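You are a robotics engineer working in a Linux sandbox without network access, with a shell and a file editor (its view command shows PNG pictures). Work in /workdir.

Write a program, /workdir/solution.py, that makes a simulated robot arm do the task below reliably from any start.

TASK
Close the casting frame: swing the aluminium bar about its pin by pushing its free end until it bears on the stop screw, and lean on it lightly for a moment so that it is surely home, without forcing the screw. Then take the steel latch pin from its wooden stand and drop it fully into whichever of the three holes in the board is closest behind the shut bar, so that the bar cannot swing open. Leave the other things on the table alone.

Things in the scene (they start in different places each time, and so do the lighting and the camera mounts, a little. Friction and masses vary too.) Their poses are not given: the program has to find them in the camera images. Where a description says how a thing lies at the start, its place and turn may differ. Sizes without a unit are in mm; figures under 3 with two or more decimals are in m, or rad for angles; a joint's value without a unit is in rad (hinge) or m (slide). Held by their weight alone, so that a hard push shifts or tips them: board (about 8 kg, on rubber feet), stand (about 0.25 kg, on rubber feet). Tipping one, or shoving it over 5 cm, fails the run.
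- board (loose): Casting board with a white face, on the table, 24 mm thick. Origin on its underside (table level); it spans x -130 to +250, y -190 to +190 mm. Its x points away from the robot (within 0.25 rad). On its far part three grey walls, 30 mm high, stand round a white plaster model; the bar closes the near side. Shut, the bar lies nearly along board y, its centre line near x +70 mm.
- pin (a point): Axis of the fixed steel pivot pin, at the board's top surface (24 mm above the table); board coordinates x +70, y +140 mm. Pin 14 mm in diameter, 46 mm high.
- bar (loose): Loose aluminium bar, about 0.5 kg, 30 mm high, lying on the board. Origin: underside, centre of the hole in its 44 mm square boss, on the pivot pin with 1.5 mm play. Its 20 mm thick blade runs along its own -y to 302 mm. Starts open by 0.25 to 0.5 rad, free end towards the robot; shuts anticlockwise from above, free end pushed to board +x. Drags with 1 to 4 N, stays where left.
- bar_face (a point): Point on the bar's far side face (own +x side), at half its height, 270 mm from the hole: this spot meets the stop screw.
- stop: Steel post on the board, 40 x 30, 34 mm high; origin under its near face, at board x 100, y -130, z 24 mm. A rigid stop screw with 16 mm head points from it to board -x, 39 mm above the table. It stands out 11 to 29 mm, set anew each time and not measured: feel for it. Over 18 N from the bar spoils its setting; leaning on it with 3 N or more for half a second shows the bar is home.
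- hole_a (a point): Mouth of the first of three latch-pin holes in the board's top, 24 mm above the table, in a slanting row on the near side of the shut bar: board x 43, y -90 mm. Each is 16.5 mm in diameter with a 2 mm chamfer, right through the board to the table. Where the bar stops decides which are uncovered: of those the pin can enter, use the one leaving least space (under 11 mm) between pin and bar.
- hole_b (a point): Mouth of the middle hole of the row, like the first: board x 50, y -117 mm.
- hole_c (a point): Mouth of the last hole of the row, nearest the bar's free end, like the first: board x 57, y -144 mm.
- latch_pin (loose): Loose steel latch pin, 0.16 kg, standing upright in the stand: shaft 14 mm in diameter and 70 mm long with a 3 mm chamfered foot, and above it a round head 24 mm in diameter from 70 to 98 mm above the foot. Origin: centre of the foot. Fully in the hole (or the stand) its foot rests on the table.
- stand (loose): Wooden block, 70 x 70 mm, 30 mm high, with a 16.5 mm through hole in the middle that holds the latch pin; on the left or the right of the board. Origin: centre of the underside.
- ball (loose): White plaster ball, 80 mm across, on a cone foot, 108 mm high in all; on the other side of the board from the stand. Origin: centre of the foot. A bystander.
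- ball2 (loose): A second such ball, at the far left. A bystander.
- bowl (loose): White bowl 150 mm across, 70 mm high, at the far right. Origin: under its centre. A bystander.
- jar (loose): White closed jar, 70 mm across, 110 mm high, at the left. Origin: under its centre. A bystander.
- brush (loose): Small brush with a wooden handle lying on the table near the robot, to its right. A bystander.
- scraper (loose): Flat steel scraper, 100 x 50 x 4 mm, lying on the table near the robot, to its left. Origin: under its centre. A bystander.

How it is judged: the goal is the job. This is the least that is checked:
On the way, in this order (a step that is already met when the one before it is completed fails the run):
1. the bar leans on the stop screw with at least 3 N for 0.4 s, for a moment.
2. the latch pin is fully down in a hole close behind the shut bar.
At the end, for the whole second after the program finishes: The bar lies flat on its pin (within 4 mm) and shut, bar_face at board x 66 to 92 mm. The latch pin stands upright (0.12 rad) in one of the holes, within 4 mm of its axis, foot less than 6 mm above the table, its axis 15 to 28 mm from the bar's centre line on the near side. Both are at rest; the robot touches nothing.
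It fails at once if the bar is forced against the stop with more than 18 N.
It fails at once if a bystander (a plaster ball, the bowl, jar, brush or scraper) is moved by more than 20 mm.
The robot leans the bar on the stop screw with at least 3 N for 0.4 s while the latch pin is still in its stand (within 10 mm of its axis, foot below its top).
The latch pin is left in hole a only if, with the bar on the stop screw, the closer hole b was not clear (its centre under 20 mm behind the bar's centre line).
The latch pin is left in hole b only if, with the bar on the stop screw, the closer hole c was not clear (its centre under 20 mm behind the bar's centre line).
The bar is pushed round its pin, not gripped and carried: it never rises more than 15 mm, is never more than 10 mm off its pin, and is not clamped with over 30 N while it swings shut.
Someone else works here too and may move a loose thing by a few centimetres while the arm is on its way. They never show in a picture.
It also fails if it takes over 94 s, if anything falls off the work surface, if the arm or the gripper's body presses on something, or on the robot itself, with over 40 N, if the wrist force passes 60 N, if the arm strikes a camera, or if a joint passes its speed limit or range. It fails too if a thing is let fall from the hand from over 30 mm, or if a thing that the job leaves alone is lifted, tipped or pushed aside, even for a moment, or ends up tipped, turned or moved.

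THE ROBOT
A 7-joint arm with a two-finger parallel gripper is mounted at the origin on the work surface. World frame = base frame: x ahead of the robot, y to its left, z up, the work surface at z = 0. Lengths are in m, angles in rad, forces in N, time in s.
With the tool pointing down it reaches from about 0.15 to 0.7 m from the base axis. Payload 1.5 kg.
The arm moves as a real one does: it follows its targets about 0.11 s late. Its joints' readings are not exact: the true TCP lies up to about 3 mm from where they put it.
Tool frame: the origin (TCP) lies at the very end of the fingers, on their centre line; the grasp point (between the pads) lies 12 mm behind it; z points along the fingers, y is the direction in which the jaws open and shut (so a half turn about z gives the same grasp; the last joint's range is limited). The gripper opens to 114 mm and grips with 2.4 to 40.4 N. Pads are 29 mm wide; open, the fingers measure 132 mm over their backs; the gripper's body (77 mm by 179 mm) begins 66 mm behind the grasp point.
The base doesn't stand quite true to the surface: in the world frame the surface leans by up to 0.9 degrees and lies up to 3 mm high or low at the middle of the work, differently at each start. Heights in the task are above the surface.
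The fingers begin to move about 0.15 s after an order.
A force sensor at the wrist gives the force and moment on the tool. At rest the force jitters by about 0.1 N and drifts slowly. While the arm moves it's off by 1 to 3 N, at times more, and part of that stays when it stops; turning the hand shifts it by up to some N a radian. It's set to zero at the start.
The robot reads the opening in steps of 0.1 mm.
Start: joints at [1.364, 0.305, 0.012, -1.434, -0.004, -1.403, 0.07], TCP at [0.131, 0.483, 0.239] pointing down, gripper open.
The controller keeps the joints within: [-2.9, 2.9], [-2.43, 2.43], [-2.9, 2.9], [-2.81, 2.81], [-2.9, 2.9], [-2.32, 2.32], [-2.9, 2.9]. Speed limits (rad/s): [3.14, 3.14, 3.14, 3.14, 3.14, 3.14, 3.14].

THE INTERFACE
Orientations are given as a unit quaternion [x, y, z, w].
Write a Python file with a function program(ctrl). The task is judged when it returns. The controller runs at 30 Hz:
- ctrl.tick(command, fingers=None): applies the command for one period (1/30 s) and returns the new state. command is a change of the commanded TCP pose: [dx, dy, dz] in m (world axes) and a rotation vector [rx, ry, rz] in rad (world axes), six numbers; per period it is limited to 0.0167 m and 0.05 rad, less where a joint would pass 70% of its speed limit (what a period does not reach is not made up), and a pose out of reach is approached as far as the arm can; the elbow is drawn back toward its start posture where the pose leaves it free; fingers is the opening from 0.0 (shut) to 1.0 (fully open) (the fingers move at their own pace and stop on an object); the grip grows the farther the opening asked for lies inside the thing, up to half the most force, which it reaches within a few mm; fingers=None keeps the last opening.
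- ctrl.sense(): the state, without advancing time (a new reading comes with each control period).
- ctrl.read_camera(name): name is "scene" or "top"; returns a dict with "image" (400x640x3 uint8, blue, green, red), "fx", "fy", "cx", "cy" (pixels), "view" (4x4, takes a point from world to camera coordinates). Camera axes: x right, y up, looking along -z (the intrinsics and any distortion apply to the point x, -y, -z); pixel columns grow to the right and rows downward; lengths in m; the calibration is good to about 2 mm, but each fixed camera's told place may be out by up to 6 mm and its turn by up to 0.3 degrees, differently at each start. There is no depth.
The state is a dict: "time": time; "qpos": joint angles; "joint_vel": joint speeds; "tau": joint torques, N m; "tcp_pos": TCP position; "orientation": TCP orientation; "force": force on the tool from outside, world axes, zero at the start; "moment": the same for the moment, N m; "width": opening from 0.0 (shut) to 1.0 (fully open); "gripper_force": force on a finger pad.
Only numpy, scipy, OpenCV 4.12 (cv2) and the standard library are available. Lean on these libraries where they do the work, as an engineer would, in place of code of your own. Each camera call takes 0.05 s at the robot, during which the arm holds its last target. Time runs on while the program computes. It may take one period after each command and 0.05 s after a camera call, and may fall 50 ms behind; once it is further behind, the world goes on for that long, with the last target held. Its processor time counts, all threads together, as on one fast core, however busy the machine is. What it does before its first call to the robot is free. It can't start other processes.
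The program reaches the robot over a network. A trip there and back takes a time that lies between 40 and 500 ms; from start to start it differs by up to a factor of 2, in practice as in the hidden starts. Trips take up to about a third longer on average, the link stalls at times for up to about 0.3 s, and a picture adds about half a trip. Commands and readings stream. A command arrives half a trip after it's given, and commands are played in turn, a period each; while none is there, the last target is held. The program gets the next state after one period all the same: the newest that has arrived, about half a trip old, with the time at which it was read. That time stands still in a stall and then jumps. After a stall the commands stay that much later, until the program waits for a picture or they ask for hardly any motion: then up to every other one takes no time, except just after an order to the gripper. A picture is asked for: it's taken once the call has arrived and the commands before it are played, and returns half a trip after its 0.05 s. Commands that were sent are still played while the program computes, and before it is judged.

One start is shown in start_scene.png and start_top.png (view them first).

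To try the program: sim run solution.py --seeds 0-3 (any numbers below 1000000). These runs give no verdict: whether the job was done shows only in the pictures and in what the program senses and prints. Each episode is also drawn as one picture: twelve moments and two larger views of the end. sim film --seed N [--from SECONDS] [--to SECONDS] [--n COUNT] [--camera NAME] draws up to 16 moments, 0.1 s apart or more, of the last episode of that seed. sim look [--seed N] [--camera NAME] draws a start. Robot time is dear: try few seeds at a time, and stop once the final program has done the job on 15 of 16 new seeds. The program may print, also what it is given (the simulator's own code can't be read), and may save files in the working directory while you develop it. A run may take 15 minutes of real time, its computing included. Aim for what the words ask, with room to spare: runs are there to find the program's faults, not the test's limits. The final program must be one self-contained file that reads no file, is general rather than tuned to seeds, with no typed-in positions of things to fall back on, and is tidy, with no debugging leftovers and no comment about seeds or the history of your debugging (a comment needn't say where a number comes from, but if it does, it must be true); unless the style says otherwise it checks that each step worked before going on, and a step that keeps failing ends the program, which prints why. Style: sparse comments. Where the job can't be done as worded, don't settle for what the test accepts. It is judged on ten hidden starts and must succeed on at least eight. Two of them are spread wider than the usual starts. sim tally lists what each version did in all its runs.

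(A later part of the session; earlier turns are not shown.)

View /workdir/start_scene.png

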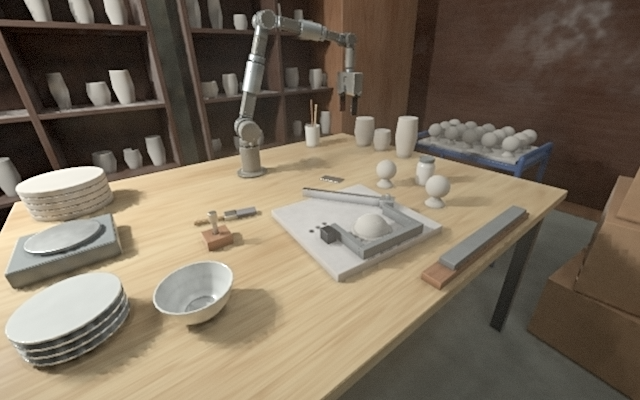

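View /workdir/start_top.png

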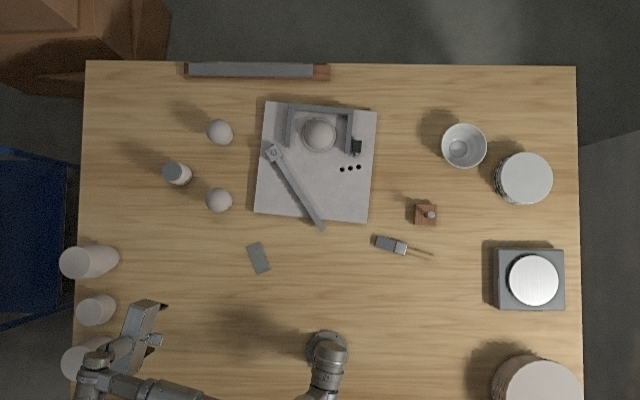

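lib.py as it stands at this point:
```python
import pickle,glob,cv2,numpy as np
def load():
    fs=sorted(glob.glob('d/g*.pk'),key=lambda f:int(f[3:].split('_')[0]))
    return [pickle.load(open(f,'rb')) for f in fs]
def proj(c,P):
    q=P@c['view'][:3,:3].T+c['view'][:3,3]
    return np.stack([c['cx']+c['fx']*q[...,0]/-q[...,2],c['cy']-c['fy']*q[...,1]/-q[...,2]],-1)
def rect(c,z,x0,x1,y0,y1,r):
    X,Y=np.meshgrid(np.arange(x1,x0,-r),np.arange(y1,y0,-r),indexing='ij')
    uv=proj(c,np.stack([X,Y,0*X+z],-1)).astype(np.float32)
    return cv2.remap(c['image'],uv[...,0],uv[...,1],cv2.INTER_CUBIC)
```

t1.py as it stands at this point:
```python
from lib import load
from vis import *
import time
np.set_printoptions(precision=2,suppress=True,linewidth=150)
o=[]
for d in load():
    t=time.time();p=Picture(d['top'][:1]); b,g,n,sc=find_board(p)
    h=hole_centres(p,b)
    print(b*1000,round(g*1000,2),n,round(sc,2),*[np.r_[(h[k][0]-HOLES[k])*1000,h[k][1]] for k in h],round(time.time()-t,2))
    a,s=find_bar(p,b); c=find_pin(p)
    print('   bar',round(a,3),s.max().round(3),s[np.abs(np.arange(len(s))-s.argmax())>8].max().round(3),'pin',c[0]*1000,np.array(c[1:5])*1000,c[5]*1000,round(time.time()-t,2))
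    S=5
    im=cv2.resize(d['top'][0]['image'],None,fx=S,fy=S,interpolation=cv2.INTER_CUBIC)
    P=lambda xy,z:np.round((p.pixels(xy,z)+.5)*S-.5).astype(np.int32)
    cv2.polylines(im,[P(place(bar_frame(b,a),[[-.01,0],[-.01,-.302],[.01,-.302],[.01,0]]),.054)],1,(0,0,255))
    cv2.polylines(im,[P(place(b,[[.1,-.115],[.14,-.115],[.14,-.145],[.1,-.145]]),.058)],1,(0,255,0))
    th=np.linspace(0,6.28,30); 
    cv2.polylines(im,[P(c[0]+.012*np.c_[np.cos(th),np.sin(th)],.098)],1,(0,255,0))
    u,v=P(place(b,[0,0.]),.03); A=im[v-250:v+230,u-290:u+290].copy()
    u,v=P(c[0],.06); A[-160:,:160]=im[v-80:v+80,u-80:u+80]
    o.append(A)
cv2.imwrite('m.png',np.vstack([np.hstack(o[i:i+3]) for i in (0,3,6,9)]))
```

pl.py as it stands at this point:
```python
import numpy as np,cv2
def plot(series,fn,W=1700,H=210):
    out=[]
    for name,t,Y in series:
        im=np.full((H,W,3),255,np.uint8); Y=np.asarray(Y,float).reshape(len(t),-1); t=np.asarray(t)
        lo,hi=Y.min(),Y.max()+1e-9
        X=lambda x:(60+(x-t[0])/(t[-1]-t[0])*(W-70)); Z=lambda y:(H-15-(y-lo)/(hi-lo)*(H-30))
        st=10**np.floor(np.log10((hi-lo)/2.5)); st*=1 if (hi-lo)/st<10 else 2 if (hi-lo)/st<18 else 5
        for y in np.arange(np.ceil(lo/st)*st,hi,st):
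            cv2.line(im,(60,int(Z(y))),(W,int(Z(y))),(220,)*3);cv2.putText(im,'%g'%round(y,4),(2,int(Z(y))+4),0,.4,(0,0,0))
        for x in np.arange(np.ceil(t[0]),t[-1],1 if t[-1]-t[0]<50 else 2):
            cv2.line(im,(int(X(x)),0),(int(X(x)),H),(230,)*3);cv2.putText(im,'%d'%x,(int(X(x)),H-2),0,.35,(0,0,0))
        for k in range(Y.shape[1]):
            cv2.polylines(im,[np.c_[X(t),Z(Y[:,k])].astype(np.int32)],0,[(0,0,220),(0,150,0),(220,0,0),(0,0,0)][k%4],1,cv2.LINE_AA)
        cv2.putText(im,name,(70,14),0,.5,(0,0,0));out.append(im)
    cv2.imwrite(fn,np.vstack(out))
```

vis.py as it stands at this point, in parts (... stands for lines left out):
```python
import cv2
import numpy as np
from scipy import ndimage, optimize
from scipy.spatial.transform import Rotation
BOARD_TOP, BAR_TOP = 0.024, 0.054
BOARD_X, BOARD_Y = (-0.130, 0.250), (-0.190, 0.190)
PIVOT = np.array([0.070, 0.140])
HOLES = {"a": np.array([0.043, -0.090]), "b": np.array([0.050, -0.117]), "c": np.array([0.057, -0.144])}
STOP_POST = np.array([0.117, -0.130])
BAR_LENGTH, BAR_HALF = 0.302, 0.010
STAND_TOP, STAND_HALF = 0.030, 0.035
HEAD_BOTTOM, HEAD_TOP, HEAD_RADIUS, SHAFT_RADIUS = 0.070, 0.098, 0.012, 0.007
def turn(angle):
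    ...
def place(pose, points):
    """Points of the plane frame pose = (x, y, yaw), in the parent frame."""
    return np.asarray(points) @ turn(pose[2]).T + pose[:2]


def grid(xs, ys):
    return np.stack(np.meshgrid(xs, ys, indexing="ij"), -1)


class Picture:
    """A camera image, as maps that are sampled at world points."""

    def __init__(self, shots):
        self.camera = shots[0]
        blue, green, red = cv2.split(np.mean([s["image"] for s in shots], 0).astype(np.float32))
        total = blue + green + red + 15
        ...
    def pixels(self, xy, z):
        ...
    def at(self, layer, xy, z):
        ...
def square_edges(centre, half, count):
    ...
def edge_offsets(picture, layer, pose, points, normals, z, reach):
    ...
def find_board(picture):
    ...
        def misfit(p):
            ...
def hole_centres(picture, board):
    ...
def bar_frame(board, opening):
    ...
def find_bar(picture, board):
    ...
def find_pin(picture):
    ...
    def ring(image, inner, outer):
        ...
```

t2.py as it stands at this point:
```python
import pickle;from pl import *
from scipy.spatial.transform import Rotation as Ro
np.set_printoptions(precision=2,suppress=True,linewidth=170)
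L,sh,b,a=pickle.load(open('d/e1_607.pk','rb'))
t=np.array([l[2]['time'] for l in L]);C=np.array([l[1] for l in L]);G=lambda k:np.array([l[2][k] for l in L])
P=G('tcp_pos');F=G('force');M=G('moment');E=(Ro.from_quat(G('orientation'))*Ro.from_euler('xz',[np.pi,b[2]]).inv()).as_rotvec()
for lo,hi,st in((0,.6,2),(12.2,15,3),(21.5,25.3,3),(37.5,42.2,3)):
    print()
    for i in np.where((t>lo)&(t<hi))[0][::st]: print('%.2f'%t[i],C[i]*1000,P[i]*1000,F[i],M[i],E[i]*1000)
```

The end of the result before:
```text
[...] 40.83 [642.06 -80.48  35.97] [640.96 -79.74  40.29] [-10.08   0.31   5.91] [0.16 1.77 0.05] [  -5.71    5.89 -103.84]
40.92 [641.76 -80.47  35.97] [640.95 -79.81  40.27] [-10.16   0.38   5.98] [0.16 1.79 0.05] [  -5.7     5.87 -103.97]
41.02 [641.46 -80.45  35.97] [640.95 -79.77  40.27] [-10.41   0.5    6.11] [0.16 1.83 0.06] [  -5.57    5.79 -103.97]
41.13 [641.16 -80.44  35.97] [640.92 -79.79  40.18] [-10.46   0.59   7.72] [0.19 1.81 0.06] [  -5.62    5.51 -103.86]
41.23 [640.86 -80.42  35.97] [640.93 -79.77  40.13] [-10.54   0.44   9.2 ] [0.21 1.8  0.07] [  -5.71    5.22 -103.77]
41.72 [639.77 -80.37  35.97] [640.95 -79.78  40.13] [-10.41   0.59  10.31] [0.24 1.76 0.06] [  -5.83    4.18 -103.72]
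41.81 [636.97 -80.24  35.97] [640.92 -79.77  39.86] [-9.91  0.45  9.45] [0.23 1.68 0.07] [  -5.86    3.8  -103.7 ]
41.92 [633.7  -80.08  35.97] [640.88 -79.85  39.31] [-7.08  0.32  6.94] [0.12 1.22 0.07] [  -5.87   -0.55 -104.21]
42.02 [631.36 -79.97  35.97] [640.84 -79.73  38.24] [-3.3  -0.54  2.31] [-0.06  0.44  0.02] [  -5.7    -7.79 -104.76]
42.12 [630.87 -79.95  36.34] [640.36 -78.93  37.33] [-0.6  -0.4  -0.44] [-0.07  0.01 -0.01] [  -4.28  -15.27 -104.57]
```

```bash
cd /workdir; cat > solution.py <<'E'
"""Swing the casting frame's bar shut on its stop screw and latch it with the pin.

The top camera finds things to within about a centimetre. Touching the stop post
ties the board to the arm's own readings, which is what the hole needs.
"""
import cv2
import numpy as np
from scipy import ndimage, optimize
from scipy.spatial.transform import Rotation

RATE = 30
UP = np.array([0.0, 0.0, 1.0])

# Board coordinates; heights are above the table.
BOARD_CENTRE, BOARD_HALF, BOARD_TOP = np.array([0.060, 0.0]), 0.190, 0.024
PIVOT = np.array([0.070, 0.140])
HOLES = {"a": np.array([0.043, -0.090]), "b": np.array([0.050, -0.117]), "c": np.array([0.057, -0.144])}
POST_NEAR, POST_Y, POST_SIDE, POST_LENGTH, POST_TOP = 0.100, -0.130, -0.145, 0.040, 0.058
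BAR_HALF, BAR_TOP, STOP_RADIUS = 0.010, 0.054, 0.270
SHUT_RANGE = 0.009 / STOP_RADIUS
STAND_TOP = 0.030
PIN_TOP, HEAD_DIAMETER, SHAFT_RADIUS, HOLE_PLAY = 0.098, 0.024, 0.007, 0.00125

MAX_OPENING = 0.114
TIP_HALF_WIDTH, TIP_HALF_THICKNESS = 0.0145, 0.009
POST_TOUCH_DEPTH = 0.006
PUSH_HEIGHT = 0.036
GRIP_HEIGHT = 0.073
TRAVEL_HEIGHT = 0.140
CAMERA_ERROR = 0.016
LEAN_FORCE = 7.0
ATTEMPTS = 3


class Failure(Exception):
    pass


class Retry(Exception):
    pass


def turn(angle):
    c, s = np.cos(angle), np.sin(angle)
    return np.array([[c, -s], [s, c]])


def place(pose, points):
    """Points of the plane frame pose = (x, y, yaw), in the parent frame."""
    return np.asarray(points) @ turn(pose[2]).T + pose[:2]


def local(pose, points):
    return (np.asarray(points) - pose[:2]) @ turn(pose[2])


def heading(yaw):
    return np.array([np.cos(yaw), np.sin(yaw), 0.0])


def grid(xs, ys):
    return np.stack(np.meshgrid(xs, ys, indexing="ij"), -1)


def bar_frame(board, opening):
    return np.r_[place(board, PIVOT), board[2] - opening]


# ---------------------------------------------------------------- vision

class Picture:
    """A camera image, as maps that are sampled at world points."""

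    def __init__(self, camera):
        self.camera = camera
        blue, green, red = cv2.split(camera["image"].astype(np.float32))
        total = blue + green + red + 15
        self.light = np.log(total)
        self.chroma = red - blue
        self.warm = self.chroma / total
        self.red = (red - green) / total

    def at(self, layer, xy, z):
        cam = self.camera
        view = np.asarray(cam["view"])
        q = xy @ view[:3, :2].T + z * view[:3, 2] + view[:3, 3]
        u = cam["cx"] - cam["fx"] * q[..., 0] / q[..., 2]
        v = cam["cy"] + cam["fy"] * q[..., 1] / q[..., 2]
        return cv2.remap(layer, u.astype(np.float32), v.astype(np.float32),
                         cv2.INTER_LINEAR, borderMode=cv2.BORDER_REPLICATE)

    def greyness(self, xy, z):
        """0 on bare wood, 1 on grey or white things."""
        warm = self.at(self.warm, xy, z)
        grey, wood = np.percentile(warm, [10, 70])
        return np.clip((wood - warm) / (wood - grey), 0, 1).astype(np.float32)


def rough_board(picture):
    """Best match of a grey square with wood round it."""
    cell = 0.008
    world = grid(np.arange(0.1, 1.0, cell), np.arange(-0.55, 0.55, cell))
    grey = picture.greyness(world, BOARD_TOP)
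    span = np.arange(-36, 37) * cell
    matches = []
    for yaw in np.arange(-0.6, 0.61, 0.04):
        beyond = np.abs(grid(span, span) @ turn(yaw)).max(-1) - BOARD_HALF
        inner, outer = (beyond < 0) & (beyond > -0.04), (beyond > 0) & (beyond < 0.025)
        score = cv2.filter2D(grey, -1, (inner / inner.sum() - outer / outer.sum()).astype(np.float32))
        index = np.unravel_index(score.argmax(), score.shape)
        matches.append((score[index], np.r_[world[index] - turn(yaw) @ BOARD_CENTRE, yaw]))
    return max(matches, key=lambda match: match[0])[1]


def find_board(picture):
    """Board pose (x, y, yaw), fitted to its outline."""
    sides = np.array([[1.0, 0], [0, 1], [-1, 0], [0, -1]])
    along = np.linspace(-0.9, 0.9, 40)[:, None]
    points = BOARD_CENTRE + BOARD_HALF * np.concatenate([n + along * n[::-1] for n in sides])
    normals = np.repeat(sides, len(along), 0)
    pose, step = rough_board(picture), 0.0005
    for reach in (0.018, 0.009):
        offsets = np.arange(-reach, reach + step / 2, step)
        rays = place(pose, points[:, None] + offsets[:, None] * normals[:, None])
        slope = ndimage.gaussian_filter1d(picture.at(picture.chroma, rays, BOARD_TOP), 4, order=1, mode="nearest")
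        peak = slope.max(1)
        weight = np.clip(slope - 0.6 * peak[:, None], 0, None) + 1e-12
        edge = place(pose, points + (weight @ offsets / weight.sum(1))[:, None] * normals)
        seen = peak > 0.35 * np.percentile(peak, 80)

        def misfit(p):
            return ((local(p[:3], edge) - points) * normals).sum(1)[seen] - p[3]

        fit = optimize.least_squares(misfit, np.r_[pose, 0], loss="cauchy", f_scale=0.001, x_scale=0.01)
        pose = fit.x[:3]
    if (np.abs(fit.fun) < 0.002).sum() < 0.4 * len(points) or abs(fit.x[3]) > 0.005:
        raise Retry("the board's outline is not in the picture")
    return pose


def find_bar(picture, board):
    """Opening angle of the bar, from the two long edges of its top."""
    angles = np.arange(-0.06, 1.5, 0.004)
    across = np.array([-1, -1, 1, 1]) * BAR_HALF + np.array([-1, 1, -1, 1]) * 0.002
    lines = grid(across, -np.arange(0.05, 0.28, 0.004))
    rays = np.concatenate([place(bar_frame(board, angle), lines) for angle in angles])
    light = picture.at(picture.light, rays, BAR_TOP).reshape(len(angles), 4, -1)
    score = np.sqrt(np.abs(np.median(light[:, 1::2] - light[:, ::2], 2)).prod(1))
    if score.max() < 0.03:
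        raise Retry("the bar is not in the picture")
    return angles[score.argmax()]


def find_pin(picture, table):
    """Axis of the latch pin: a small grey disc over a red-brown block."""
    cell, head_height = 0.003, table + PIN_TOP - 0.004
    world = grid(np.arange(0.15, 0.75, cell), np.arange(-0.65, 0.65, cell))
    span = np.arange(-14, 15) * cell
    radius = np.linalg.norm(grid(span, span), axis=-1)

    def ring(image, inner, outer):
        mask = ((radius >= inner) & (radius < outer)).astype(np.float32)
        return cv2.filter2D(image, -1, mask / mask.sum())

    grey = picture.greyness(world, head_height)
    spot = ring(grey, 0, 0.009) - ring(grey, 0.017, 0.024)
    red = picture.at(picture.red, world, table + STAND_TOP)
    warm = picture.at(picture.warm, world, table + STAND_TOP)
    wood = warm > np.median(warm)
    redder = red - warm * np.median(red[wood] / warm[wood])
    score = np.clip(spot, 0, None) * np.clip(ring(redder * (warm > 0.7 * np.median(warm)), 0, 0.034), 0, None)
    index = np.unravel_index(score.argmax(), score.shape)
    if spot[index] < 0.4 or score[index] < 0.004:
        raise Retry("the latch pin is not in the picture")

    centre = world[index]
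    span = np.arange(-0.018, 0.0181, 0.001)
    patch = grid(span, span)
    radius = np.linalg.norm(patch, axis=-1)
    for _ in range(4):
        warm = picture.at(picture.warm, centre + patch, head_height)
        head, around = warm[radius < 0.006].mean(), np.median(warm[radius > 0.017])
        weight = np.clip((around - warm) / (around - head) - 0.35, 0, 0.4) * (radius < 0.017) + 1e-9
        centre = centre + (patch * weight[..., None]).sum((0, 1)) / weight.sum()
    return centre


# ---------------------------------------------------------------- motion

def pointing_down(yaw):
    return Rotation.from_euler("xz", [np.pi, yaw])


class Arm:
    """Keeps track of the commanded pose and moves it along smooth or guarded paths."""

    def __init__(self, ctrl):
        self.ctrl = ctrl
        self.state = ctrl.sense()
        self.fresh = True
        self.forces = [np.array(self.state["force"])]
        self.adopt_reading()

    @property
    def tcp(self):
        return np.array(self.state["tcp_pos"])

    @property
    def force(self):
        return np.median(self.forces[-3:], 0)

    @property
    def opening(self):
        return self.state["width"] * MAX_OPENING

    def adopt_reading(self):
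        self.target = self.tcp
        self.rotation = Rotation.from_quat(self.state["orientation"])

    def step(self, shift=(0, 0, 0), spin=(0, 0, 0), opening=None):
        before = self.state["time"]
        self.state = self.ctrl.tick(np.r_[shift, spin], None if opening is None else opening / MAX_OPENING)
        self.target = self.target + shift
        self.rotation = Rotation.from_rotvec(spin) * self.rotation
        self.fresh = self.state["time"] > before
        if self.fresh:
            self.forces.append(np.array(self.state["force"]))

    def creep(self, velocity):
        """One period at the given velocity; stands still while the link is stalled."""
        self.step(np.asarray(velocity) / RATE * self.fresh)

    def wait(self, seconds):
        end = self.state["time"] + seconds
        while self.state["time"] < end:
            self.step()

    def settle(self):
        self.wait(0.2)
        end = self.state["time"] + 1.0
        while np.abs(self.state["joint_vel"]).max() > 0.02 and self.state["time"] < end:
            self.step()

    def rest_force(self):
        self.settle()
        self.wait(0.15)
        return np.mean(self.forces[-4:], 0)

    def follow(self, path, seconds, limit=None):
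        """Ease along path(0..1) -> (position, rotation). False if the force changes by over limit."""
        count = max(int(seconds * RATE), 8)
        start = np.median(self.forces[-5:], 0)
        for share in (1 - np.cos(np.pi * np.arange(1, count + 1) / count)) / 2:
            while limit and not self.fresh:
                self.step()
            position, rotation = path(share)
            self.step(position - self.target, (rotation * self.rotation.inv()).as_rotvec())
            if limit and np.linalg.norm(self.force - start) > limit:
                return False
        return True

    def move(self, goal, yaw=None, speed=0.25, limit=None):
        start, rotation = self.target, self.rotation
        shift = goal - start
        spin = np.zeros(3) if yaw is None else (pointing_down(yaw) * rotation.inv()).as_rotvec()
        distance = np.linalg.norm(shift)
        seconds = max(distance / speed, 2 * np.sqrt(distance), np.linalg.norm(spin) / 0.85)
        return self.follow(lambda s: (start + s * shift, Rotation.from_rotvec(s * spin) * rotation), seconds, limit)

    def rise(self, height, speed=0.25):
        self.move(np.r_[self.target[:2], height], speed=speed)

    def travel(self, goal, yaw):
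        """Move through free space and make sure of having arrived."""
        for _ in range(ATTEMPTS):
            self.move(goal, yaw)
            self.settle()
            twist = (Rotation.from_quat(self.state["orientation"]) * self.rotation.inv()).magnitude()
            if np.linalg.norm(self.tcp - goal) < 0.003 and twist < 0.015:
                return
            self.wait(0.3)
            self.adopt_reading()
        raise Failure(f"the arm cannot reach {np.round(goal, 3)}")

    def touch(self, direction, reach, what, speed=0.008):
        """Creep until something is felt, back off, and return where the TCP was."""
        rest, start = self.rest_force(), self.target
        while (rest - self.force) @ direction < 2.5:
            if (self.target - start) @ direction > reach:
                raise Retry(f"did not feel {what}")
            self.creep(direction * speed)
        contact = self.tcp
        self.move(self.target - direction * ((self.target - contact) @ direction + 0.010))
        return contact

    def set_opening(self, opening, seconds=0.0):
        for value in np.linspace(self.opening, opening, int(seconds * RATE) + 2)[1:]:
            self.step(opening=np.clip(value, 0, MAX_OPENING))


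# ---------------------------------------------------------------- the job

class Job:
    def __init__(self, ctrl):
        self.ctrl = ctrl
        self.arm = Arm(ctrl)
        self.picture = None
        self.seen_board = None
        self.camera_offset = np.zeros(2)
        self.table = 0.0
        self.shut_angle = None
        self.foot_below_tcp = None

    @property
    def board(self):
        return self.seen_board + np.r_[self.camera_offset, 0]

    def on_board(self, xy, height):
        return np.r_[place(self.board, xy), self.table + height]

    def look(self):
        """Take a picture and tell whether the board has been moved since the last one."""
        self.picture = Picture(self.ctrl.read_camera("top"))
        pose = find_board(self.picture)
        moved = self.seen_board is None or np.linalg.norm(
            place(pose, HOLES["b"]) - place(self.seen_board, HOLES["b"])) > 0.003 or abs(pose[2] - self.seen_board[2]) > 0.015
        if moved:
            self.seen_board = pose
        return moved

    def hover(self, where):
        """Go to where() -> (position, yaw) and look again, until the goal stays put."""
        for _ in range(ATTEMPTS + 1):
            goal, yaw = where()
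            self.arm.travel(goal, yaw)
            self.look()
            if np.linalg.norm(where()[0] - goal) < 0.008:
                return
        raise Retry("things keep moving")

    def attempt(self, stage):
        for _ in range(ATTEMPTS):
            try:
                return stage()
            except Retry as reason:
                print(f"{stage.__name__}: {reason}")
                self.arm.rise(max(self.arm.target[2], self.table + TRAVEL_HEIGHT), speed=0.1)
        raise Failure(f"{stage.__name__} failed {ATTEMPTS} times")

    def register_board(self):
        """Touch the stop post's top, side and near face."""
        arm = self.arm
        arm.set_opening(0.0)
        self.look()
        middle = POST_NEAR + POST_LENGTH / 2 - 0.005
        self.hover(lambda: (self.on_board([middle, POST_Y], POST_TOP + 0.04), self.board[2]))
        ahead, left = heading(self.board[2]), heading(self.board[2] + np.pi / 2)

        arm.move(self.on_board([middle, POST_Y], POST_TOP + 0.013))
        self.table = arm.touch(-UP, 0.028, "the top of the post")[2] - POST_TOP

        def touch_face(start, direction, reach, what):
            arm.rise(self.table + POST_TOP + 0.010)
            arm.move(self.on_board(start, POST_TOP + 0.010))
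            if not arm.move(self.on_board(start, POST_TOP - POST_TOUCH_DEPTH), speed=0.025, limit=6):
                raise Retry(f"blocked beside {what}")
            return local(self.board, arm.touch(direction, reach, what, speed=0.010)[:2])

        side = POST_SIDE - TIP_HALF_THICKNESS
        felt = touch_face([middle, side - CAMERA_ERROR], left, 2 * CAMERA_ERROR + 0.005, "the side of the post")
        self.camera_offset = self.camera_offset + (felt[1] - side) * left[:2]
        near = POST_NEAR - TIP_HALF_WIDTH
        felt = touch_face([near - CAMERA_ERROR, POST_Y - 0.003], ahead, 2 * CAMERA_ERROR + 0.005, "the face of the post")
        self.camera_offset = self.camera_offset + (felt[0] - near) * ahead[:2]

        arm.rise(self.table + BAR_TOP + 0.035)
        if self.look() or np.linalg.norm(self.camera_offset) > 1.3 * CAMERA_ERROR:
            self.camera_offset = np.zeros(2)
            raise Retry("the post was not where the picture put it")

    def behind_bar(self, opening, height):
        """Pose at which the fingers just meet the free end of the bar, open by that angle."""
        bar = bar_frame(self.board, opening)
        return np.r_[place(bar, [-BAR_HALF - TIP_HALF_WIDTH, -STOP_RADIUS]), self.table + height], bar[2]

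    def swing(self, start, end, speed):
        def path(share):
            position, yaw = self.behind_bar(start + share * (end - start), PUSH_HEIGHT)
            return position, pointing_down(yaw)

        if not self.arm.follow(path, (start - end) * STOP_RADIUS / speed, limit=10):
            self.back_off()
            raise Retry("the bar is blocked before its stop")

    def back_off(self):
        self.arm.move(self.arm.target - 0.022 * self.arm.rotation.as_matrix()[:, 0])

    def shut_bar(self):
        arm = self.arm
        slow_from, check_at = SHUT_RANGE + 0.03, SHUT_RANGE + 0.16

        def start_angle():
            return max(find_bar(self.picture, self.seen_board) + 0.09, check_at + 0.02)

        self.hover(lambda: self.behind_bar(start_angle(), BAR_TOP + 0.035))
        start = start_angle()
        arm.move(*self.behind_bar(start, BAR_TOP + 0.010))
        if not arm.move(*self.behind_bar(start, PUSH_HEIGHT), speed=0.03, limit=6):
            raise Retry("no room behind the bar")
        self.swing(start, check_at, 0.055)
        if self.look():
            self.back_off()
            raise Retry("the board has moved")
        self.swing(check_at, slow_from, 0.035)
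        arm.move(arm.target, self.board[2])
        contact = self.lean(heading(self.board[2]), (slow_from + SHUT_RANGE) * STOP_RADIUS + 0.015)
        x, y = local(self.board, contact[:2])
        self.shut_angle = np.arctan2(PIVOT[0] - (x + TIP_HALF_WIDTH + BAR_HALF), PIVOT[1] - y)
        if abs(self.shut_angle) > SHUT_RANGE + 0.012:
            raise Retry("the bar stopped where the screw cannot be")
        arm.rise(self.table + TRAVEL_HEIGHT)

    def lean(self, direction, reach):
        """Creep on to the screw, lean on it for a second, back off, and return where the TCP was."""
        arm = self.arm
        arm.settle()
        start, places, loads = arm.target, [], []
        leaning_since, deadline = None, arm.state["time"] + 14
        while leaning_since is None or arm.state["time"] < leaning_since + 1.0:
            if (arm.target - start) @ direction > reach or arm.state["time"] > deadline:
                self.back_off()
                raise Retry("did not feel the stop screw")
            places.append(arm.tcp @ direction)
            loads.append(-arm.force @ direction)
            # What was felt while the bar still slid is its drag plus the sensor's error.
            sliding = np.array(loads)[np.array(places) < places[-1] - 0.001][-45:]
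            load = loads[-1] - (np.median(sliding) if len(sliding) else loads[0])
            if load < LEAN_FORCE - 2:
                leaning_since = None
            elif leaning_since is None:
                leaning_since = arm.state["time"]
            arm.creep(direction * np.interp(load - LEAN_FORCE, [-5, -0.5, 2, 4], [0.005, 0, 0, -0.015]))
        contact = arm.tcp
        self.back_off()
        return contact

    def pin_position(self):
        return find_pin(self.picture, self.table) + self.camera_offset

    def grip_head(self, squeeze):
        arm = self.arm
        arm.set_opening(HEAD_DIAMETER - 0.002, seconds=0.9)
        arm.set_opening(HEAD_DIAMETER - squeeze)
        arm.wait(0.6)
        if abs(arm.opening - HEAD_DIAMETER) > 0.003 or arm.state["gripper_force"] < 2:
            self.let_go()
            raise Retry("the fingers did not close on the head of the pin")

    def let_go(self):
        arm = self.arm
        arm.set_opening(HEAD_DIAMETER + 0.006, seconds=0.3)
        arm.set_opening(HEAD_DIAMETER + 0.026)
        arm.wait(0.45)

    def take_pin(self):
        arm = self.arm
        arm.set_opening(0.0)
        self.look()

        def lookout():
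            # Crosswise and a little outboard, the hand leaves the pin in the camera's view.
            pin = self.pin_position()
            side = np.sign(pin[1])
            return np.r_[pin + [0, 0.035 * side], self.table + TRAVEL_HEIGHT], self.board[2] + side * np.pi / 2

        self.hover(lookout)
        arm.move(np.r_[self.pin_position(), self.table + PIN_TOP + 0.015])
        table = arm.touch(-UP, 0.03, "the top of the pin")[2] - PIN_TOP
        pin = find_pin(self.picture, table) + self.camera_offset
        self.let_go()
        arm.move(np.r_[pin, arm.target[2]])
        if not arm.move(np.r_[pin, table + GRIP_HEIGHT], speed=0.04, limit=6):
            raise Retry("no room round the head of the pin")

        # Gripping from two sides in turn centres the pin both ways.
        self.grip_head(0.004)
        self.let_go()
        arm.move(arm.target, self.board[2])
        arm.settle()
        self.grip_head(0.012)
        self.foot_below_tcp = arm.tcp[2] - table
        arm.rise(arm.target[2] + STAND_TOP + 0.008, speed=0.04)
        arm.rise(self.table + self.foot_below_tcp + TRAVEL_HEIGHT)
        self.check_hold()

    def check_hold(self):
        if abs(self.arm.opening - HEAD_DIAMETER) > 0.003:
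            raise Failure("the pin is no longer between the fingers")

    def gap(self, hole):
        """Space between the shut bar and a pin standing in the middle of that hole."""
        return -local(np.r_[PIVOT, -self.shut_angle], HOLES[hole])[0] - BAR_HALF - SHAFT_RADIUS

    def foot_height(self):
        return self.arm.tcp[2] - self.table - self.foot_below_tcp

    def lower_pin(self, aim):
        """Lower the pin at aim, giving way sideways, until it meets something. Return the foot's height."""
        arm = self.arm
        rest = arm.rest_force()
        aim = place(self.board, aim)
        pressed_since = None
        while self.foot_height() > -0.008:
            load = arm.force - rest
            sideways = np.linalg.norm(load[:2])
            if load[2] < 4 and sideways < 6:
                pressed_since = None
            elif pressed_since is None:
                pressed_since = arm.state["time"]
            elif self.foot_height() < 0.004 or arm.state["time"] > pressed_since + 1.2:
                break
            if sideways > 1.2:
                aim = aim + load[:2] / sideways * min(sideways - 1.2, 3) * 0.0015 / RATE
            descent = np.interp(self.foot_height(), [0.003, 0.007], [0.005, 0.012])
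            descent *= np.interp(max(load[2], sideways - 2), [1.5, 4, 7, 10], [1, 0, 0, -1])
            arm.creep(np.r_[np.clip(1.5 * (aim - arm.tcp[:2]), -0.005, 0.005), -descent])
        return self.foot_height()

    def try_hole(self, hole):
        arm = self.arm
        centre = HOLES[hole] - [np.clip(0.002 - self.gap(hole), 0, HOLE_PLAY), 0]
        clear = self.foot_below_tcp + BAR_TOP + 0.005
        for nudge in ([0, 0], [-0.003, 0], [-0.001, 0.006], [-0.001, -0.006]):
            arm.move(self.on_board(centre + nudge, clear))
            height = self.lower_pin(centre + nudge)
            if abs(height) < 0.006:
                return True
            print(f"hole {hole}: the pin stopped {height * 1000:.0f} mm above the table")
            arm.rise(self.table + clear + 0.005, speed=0.05)
            self.check_hold()
        return False

    def set_pin(self):
        arm = self.arm
        holes = sorted((hole for hole in HOLES if 0 <= self.gap(hole) < 0.011), key=self.gap)
        if not holes:
            raise Failure("no hole lies close behind the bar")
        self.hover(lambda: (self.on_board(HOLES[holes[0]], self.foot_below_tcp + TRAVEL_HEIGHT), self.board[2]))
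        self.check_hold()
        for hole in holes:
            if self.try_hole(hole):
                self.let_go()
                arm.rise(self.table + TRAVEL_HEIGHT + 0.02, speed=0.1)
                arm.settle()
                return hole
        raise Failure("the pin does not go into any hole")


def program(ctrl):
    job = Job(ctrl)
    try:
        job.attempt(job.register_board)
        job.attempt(job.shut_bar)
        job.attempt(job.take_pin)
        hole = job.attempt(job.set_pin)
    except Failure as reason:
        print(f"stopped: {reason}")
    else:
        print(f"latched in hole {hole}, {job.gap(hole) * 1000:.1f} mm behind the bar")
E
cat > t1.py <<'E'
from lib import load
import solution as S, numpy as np, vis, time
np.set_printoptions(precision=2,suppress=True,linewidth=150)
src=open('solution.py').read().replace("    if spot[index] < 0.4","    print(round(spot[index],2),round(score[index]*1000,1),round(1000*np.where(np.linalg.norm(world-world[index],axis=-1)>.05,score,0).max(),1),end=' ')\n    if spot[index] < 0.4")
exec(src)
for d in load():
    t=time.process_time();p=Picture(d['top'][0]);b=find_board(p);t1=time.process_time()
    print(b*1000,round(find_bar(p,b),3),find_pin(p,0)*1000,round(t1-t,2),round(time.process_time()-t,2))
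import pickle
L,sh,b,a=pickle.load(open('d/e1_607.pk','rb'))
for s in sh:
    p=Picture(s[2]);b=find_board(p);print(s[0],b*1000,round(find_bar(p,b),3),find_pin(p,0)*1000)
E
python3 t1.py
cp solution.py e2.py; cat >> e2.py <<'E'

def program(ctrl):
    np.set_printoptions(precision=2,suppress=True)
    j=Job(ctrl);arm=j.arm
    j.register_board(); print(j.camera_offset*1000,j.table*1000,arm.state['time'])
    ex=heading(j.board[2])
    def t(x,sgn,depth,yaw,y=-.133):
        arm.rise(j.table+POST_TOP+.012);arm.move(j.on_board([x,y],POST_TOP+.012),j.board[2]+yaw)
        for d in depth:
            arm.move(j.on_board([x,y],POST_TOP-d),speed=.04)
            c=arm.touch(ex*sgn,.02,'x',.01); print(sgn,round(yaw,1),d,local(j.board,c[:2])*1000,(c[2]-j.table)*1000)
    t(.079,1,[.006,.003],0)
    t(.161,-1,[.003,.006,.012,.018],0)
    t(.157,-1,[.006,.012],-np.pi/2,-.137)
    t(.083,1,[.006],-np.pi/2,-.137)
    arm.rise(.12)
E
sim run e2.py --seeds 6
```

```text
0.79 12.8 1.2 [607.59  47.59 -47.78] 0.672 [497.17 382.82] 0.08 0.12
0.85 16.4 0.7 [567.26 -68.82  39.41] 0.708 [513.92 336.29] 0.08 0.13
0.8 20.7 0.6 [545.49 -39.07 225.09] 0.748 [ 419.05 -441.42] 0.08 0.13
0.89 9.8 0.3 [ 578.11  -55.99 -245.93] 0.752 [445.18 346.78] 0.07 0.12
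0.88 16.4 0.8 [ 575.21  -56.27 -214.29] 0.684 [ 462.75 -408.85] 0.08 0.13
0.7 14.8 0.7 [ 590.76  -20.2  -111.25] 0.876 [ 519.64 -412.43] 0.07 0.11
0.82 12.4 0.5 [ 576.61   50.42 -135.36] 0.692 [ 477.39 -371.52] 0.06 0.1
0.69 7.4 0.7 [527.24 -53.7  -60.02] 0.728 [ 408.42 -433.78] 0.06 0.11
0.91 7.8 0.8 [533.42 -87.55 138.04] 0.888 [457.81 322.26] 0.09 0.13
0.94 11.7 0.7 [540.42 109.11 141.75] 0.876 [ 459.41 -324.47] 0.07 0.11
0.79 14.4 0.8 [ 557.59   18.21 -179.61] 0.784 [472.52 430.31] 0.07 0.11
0.84 8.0 0.6 [ 581.7    47.81 -174.08] 0.88 [ 493.59 -370.88] 0.07 0.11
0.78 12.7 1.4 go [607.76  47.47 -47.87] 0.676 [497.18 383.09]
0.78 12.4 1.2 go2 [608.01  46.42 -45.55] 0.68 [497.31 383.06]
0.79 13.1 1.4 y [607.6   47.46 -47.58] 0.672 [497.11 382.75]
0.82 15.3 1.3 go3 [607.8   47.55 -47.45] 0.672 [497.36 382.73]
0.8 12.7 1.4 stop [607.63  47.54 -47.75] -0.008 [497.07 382.72]
0.78 13.2 0.5 stop [607.55  47.53 -47.13] -0.008 [497.   382.69]
seed 6: ran (48.23 s)
  peaks (forces smoothed over 0.04 s; joint_speed as a share of its limit): {'wrist_N': 9.86, 'joint_speed': 0.41}
  printed:
    [3.76 0.58] 2.312714506040113 20.0167
    1 0 0.006 [  85.52 -133.37] 51.81949815552177
    1 0 0.003 [  85.61 -133.77] 55.16156839992411
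    -1 0 0.003 [ 153.82 -132.8 ] 54.81756806060101
    -1 0 0.006 [ 153.87 -132.83] 51.774181745743505
    -1 0 0.012 [ 153.89 -132.84] 45.76341155190648
    -1 0 0.018 [ 153.94 -132.32] 39.84420943347604
    -1 -1.6 0.006 [ 148.66 -137.08] 52.13138304277318
    -1 -1.6 0.012 [ 148.84 -136.99] 46.042984747145006
    1 -1.6 0.006 [  90.65 -137.05] 51.88795327695542
seed 6 drawn, picture: /workdir/pics/film_14_6.png
1 run
```

```bash
cd /workdir; sed -i 's/TIP_HALF_THICKNESS = 0.0145, 0.009/TIP_HALF_THICKNESS = 0.0143, 0.009/' solution.py
cat > wrap.txt <<'E'

import pickle,time
_program=program
class _P:
    def __init__(s,c): s.c=c;s.L=[];s.S=[];s.ev=[]
    def sense(s): return s.c.sense()
    def tick(s,c,f=None):
        r=s.c.tick(c,f);s.L.append((np.array(c),f,r));return r
    def read_camera(s,n):
        r=s.c.read_camera(n);s.S.append((s.c.sense(),r));return r
def _w(name):
    f=getattr(Job,name)
    def g(self,*a):
        t=self.arm.state['time'];r=f(self,*a);_J[:]=[self]
        x=''
        if name=='look':
            x='board %s'%(np.round(find_board(self.picture)*1000,1)) if r else None
        if name=='register_board': x='off %s table %.1f'%(self.camera_offset*1000,self.table*1000)
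        if name=='shut_bar': x='ang %.4f gaps %s'%(self.shut_angle,np.array([self.gap(h) for h in 'abc'])*1000)
        if name=='take_pin': x='foot %.1f'%(self.foot_below_tcp*1000)
        if name=='lower_pin': x='h %.1f at %s aim %s'%(r*1000,local(self.board,self.arm.tcp[:2])*1000,a[0]*1000)
        if x is not None: print('%.1f-%.1f'%(t,self.arm.state['time']),name,x)
        return r
    g.__name__=name;setattr(Job,name,g)
_J=[]
for n in 'look register_board shut_bar take_pin lower_pin'.split(): _w(n)
def program(ctrl):
    np.set_printoptions(precision=1,suppress=True)
    p=_P(ctrl)
    try:
        _program(p)
        j=_J[0];j.arm.move(j.on_board([-.2,-.05],.2));j.arm.settle();p.read_camera('top');p.read_camera('scene')
    finally:
        k=int(_J[0].seen_board[0]*1e4);print('log',k)
        pickle.dump((p.L,p.S,{a:b for a,b in _J[0].__dict__.items() if a not in('ctrl','arm','picture')}),open('/workdir/d/r%d.pk'%k,'wb'))
E
cat > show.py <<'E'
import pickle,sys;from pl import *
L,S,J=pickle.load(open('d/r%s.pk'%sys.argv[1],'rb'))
G=lambda k:np.array([l[2][k] for l in L]);t=G('time')
m=(t>float(sys.argv[2]))&(t<float(sys.argv[3])) if len(sys.argv)>2 else t>0
P=G('tcp_pos')*1000
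plot([('F',t[m],G('force')[m]),('x',t[m],P[m,0]),('y',t[m],P[m,1]),('z',t[m],P[m,2]),('M',t[m],G('moment')[m]),('w,g',t[m],np.c_[np.clip(G('width')*114,0,60),G('gripper_force')][m])],'m.png')
E
cat solution.py wrap.txt > dev.py; sim run dev.py --seeds 0-2
```

```text
seed 0: ran (71.89 s, 0.38 s of it while the program computed)
  peaks (forces smoothed over 0.04 s; joint_speed as a share of its limit): {'wrist_N': 10.09, 'joint_speed': 0.53}
  printed:
    0.0-0.0 look board [ 578.1  -56.  -246.1]
    0.0-19.2 register_board off [-1.8 -4.8] table 2.5
    19.2-36.8 shut_bar ang -0.0200 gaps [14.6  8.1  1.7]
    36.8-55.2 take_pin foot 72.9
    59.6-66.0 lower_pin h -0.4 at [  56.7 -144. ] aim [  56.7 -144. ]
    latched in hole c, 1.7 mm behind the bar
    log 5781
seed 1: ran (64.78 s, 0.43 s of it while the program computed)
  peaks (forces smoothed over 0.04 s; joint_speed as a share of its limit): {'wrist_N': 8.59, 'joint_speed': 0.41}
  printed:
    0.0-0.0 look board [545.5 -39.1 225.2]
    0.0-17.8 register_board off [  7.5 -12.8] table -0.3
    17.8-32.5 shut_bar ang 0.0129 gaps [ 7.  -0.3 -7.7]
    32.5-50.4 take_pin foot 73.0
    53.8-59.6 lower_pin h 0.5 at [ 43.4 -90.5] aim [ 43. -90.]
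    latched in hole a, 7.0 mm behind the bar
    log 5454
seed 2: ran (68.93 s, 0.5 s of it while the program computed)
  peaks (forces smoothed over 0.04 s; joint_speed as a share of its limit): {'wrist_N': 9.24, 'joint_speed': 0.47}
  printed:
    0.0-0.0 look board [607.6  47.5 -47.6]
    0.0-18.6 register_board off [-6.4 -3.8] table 0.6
    18.6-34.5 shut_bar ang -0.0013 gaps [10.3  3.3 -3.6]
    34.5-52.8 take_pin foot 73.0
    57.0-63.3 lower_pin h -0.6 at [  50.1 -117. ] aim [  50. -117.]
    latched in hole b, 3.3 mm behind the bar
    log 6076
seed 0 drawn, picture: /workdir/pics/film_17_0.png
seed 1 drawn, picture: /workdir/pics/film_17_1.png
seed 2 drawn, picture: /workdir/pics/film_17_2.png
3 run
```

View /workdir/pics/film_17_1.png

```bash
cd /workdir; python3 show.py 5454 16 64; cat > chk.py <<'E'
import pickle,sys,cv2,numpy as np
from solution import *
np.set_printoptions(precision=1,suppress=True,linewidth=150)
o=[]
for k in sys.argv[1:]:
    L,S,J=pickle.load(open('d/r%s.pk'%k,'rb'));print(k,'shut',J['shut_angle'])
    for s,c in S[:-1]:
        p=Picture(c);r=[]
        try:
            b=find_board(p);r+=[b*1000];r+=[round(find_bar(p,b),3)];r+=[find_pin(p,J['table'])*1000]
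        except Retry as e:r+=[e]
        print('  %.1f'%s['time'],s['tcp_pos']*1000,*r)
    c=S[-2][1];p=Picture(c);W=place(J['seen_board'],grid(np.arange(.16,0,-.0005),np.arange(-.02,-.2,-.0005)))
    im=p.at(c['image'],W,.024)
    from lib import proj
    c=S[-1][1];u,v=proj(c,np.r_[place(J['seen_board'],[.05,-.117]),.05]).astype(int)
    o.append(np.vstack([im,cv2.resize(c['image'][v-30:v+30,u-36:u+36],(im.shape[1],300),interpolation=2)]))
cv2.imwrite('z.png',np.hstack(o))
E
python3 chk.py 5781 5454 6076
```

View /workdir/m.png

View /workdir/z.png

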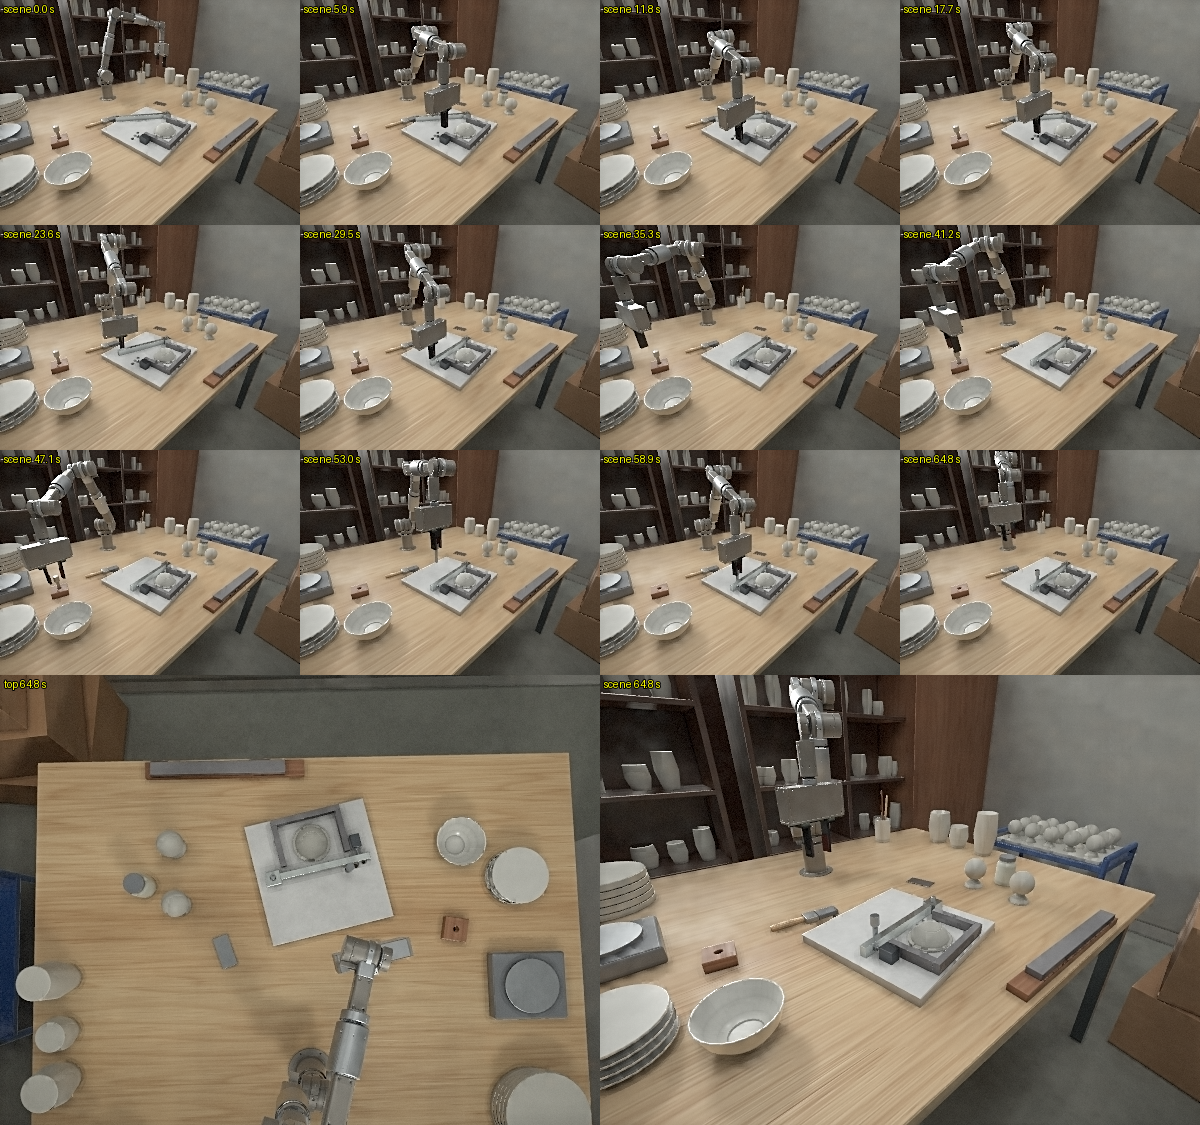

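```text
5781 shut -0.02000984437750762
  0.2 [126.8 481.7 236.5] [ 578.1  -56.  -246.1] 0.756 [445.1 346.1]
  7.0 [ 658.  -210.1   98. ] [ 578.6  -56.  -244.7] 0.752 [445.1 346.1]
  19.4 [ 617.6 -209.9   90.7] [ 577.8  -57.  -244.3] 0.756 [445.1 346.2]
  21.8 [427.9 -45.8  91.5] [ 578.1  -56.  -246.7] 0.752 [445.1 346.1]
  26.8 [ 541.4 -175.9   38.4] [ 578.5  -56.1 -247.2] 0.2 [445.2 346.3]
  37.0 [ 578.6 -191.7  140.8] [ 578.1  -56.4 -245.3] -0.016 [445.3 346.3]
  40.8 [443.5 376.6 142.5] [ 577.9  -55.9 -245.7] -0.028 [444.5 350.3]
  59.0 [ 596.6 -214.4  214.8] [ 577.6  -57.  -246.6] -0.02 the latch pin is not in the picture
  70.4 [369.5 -60.5 201.7] [ 577.9  -56.  -245.9] -0.024 the latch pin is not in the picture
5454 shut 0.012888418970840494
  0.1 [126.8 482.3 236.4] [545.5 -39.1 225.2] 0.748 [ 419.  -441.4]
  6.8 [ 686.6 -140.2   98. ] [545.6 -39.1 225.2] 0.748 [ 419.  -441.4]
  17.9 [ 657.4 -166.1   87.7] [545.4 -39.1 224.5] 0.744 [ 418.9 -441.5]
  20.3 [ 414.8 -106.7   88.6] [545.6 -39.1 225.3] 0.752 [ 418.9 -441.5]
  24.9 [ 574.1 -170.8   35.6] [545.5 -39.1 224.5] 0.196 [ 418.9 -441.5]
  32.6 [ 605.6 -172.1  137.8] [545.5 -39.1 224.6] 0.012 [ 419.  -441.4]
  35.9 [ 426.5 -489.2  139.6] [545.5 -39.2 225.8] 0.008 [ 418.7 -441.5]
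  53.2 [ 614.9 -130.1  212.6] [545.5 -39.1 225.4] 0.016 the latch pin is not in the picture
  63.3 [ 368.9 -145.7  200.3] [545.5 -39.1 225.1] 0.016 the latch pin is not in the picture
6076 shut -0.0013267394287449282
  0.2 [128.3 481.7 234.2] [607.6  47.5 -47.6] 0.672 [497.2 382.7]
  6.9 [716.3 -87.8  98. ] [607.8  47.5 -47.4] 0.672 [497.2 382.6]
  18.8 [671.3 -93.6  88.7] [607.7  47.5 -48.1] 0.676 [497.2 382.8]
  21.2 [465.   12.5  89.6] [607.6  47.5 -47.4] 0.672 [497.2 382.5]
  25.6 [589.9 -75.6  36.6] [607.6  47.4 -47.5] 0.192 [497.1 382.7]
  34.8 [623.1 -84.5 138.9] [607.7  47.5 -47.5] -0.012 [497.2 382.8]
  38.2 [490.8 414.1 140.6] [607.7  47.6 -47.9] 0.0 [498.4 386.4]
  56.4 [645.7 -75.5 211.6] [607.6  47.6 -48.6] the bar is not in the picture
  67.4 [398.9   3.4 200.4] [607.5  47.6 -48.2] -0.004 the latch pin is not in the picture
```

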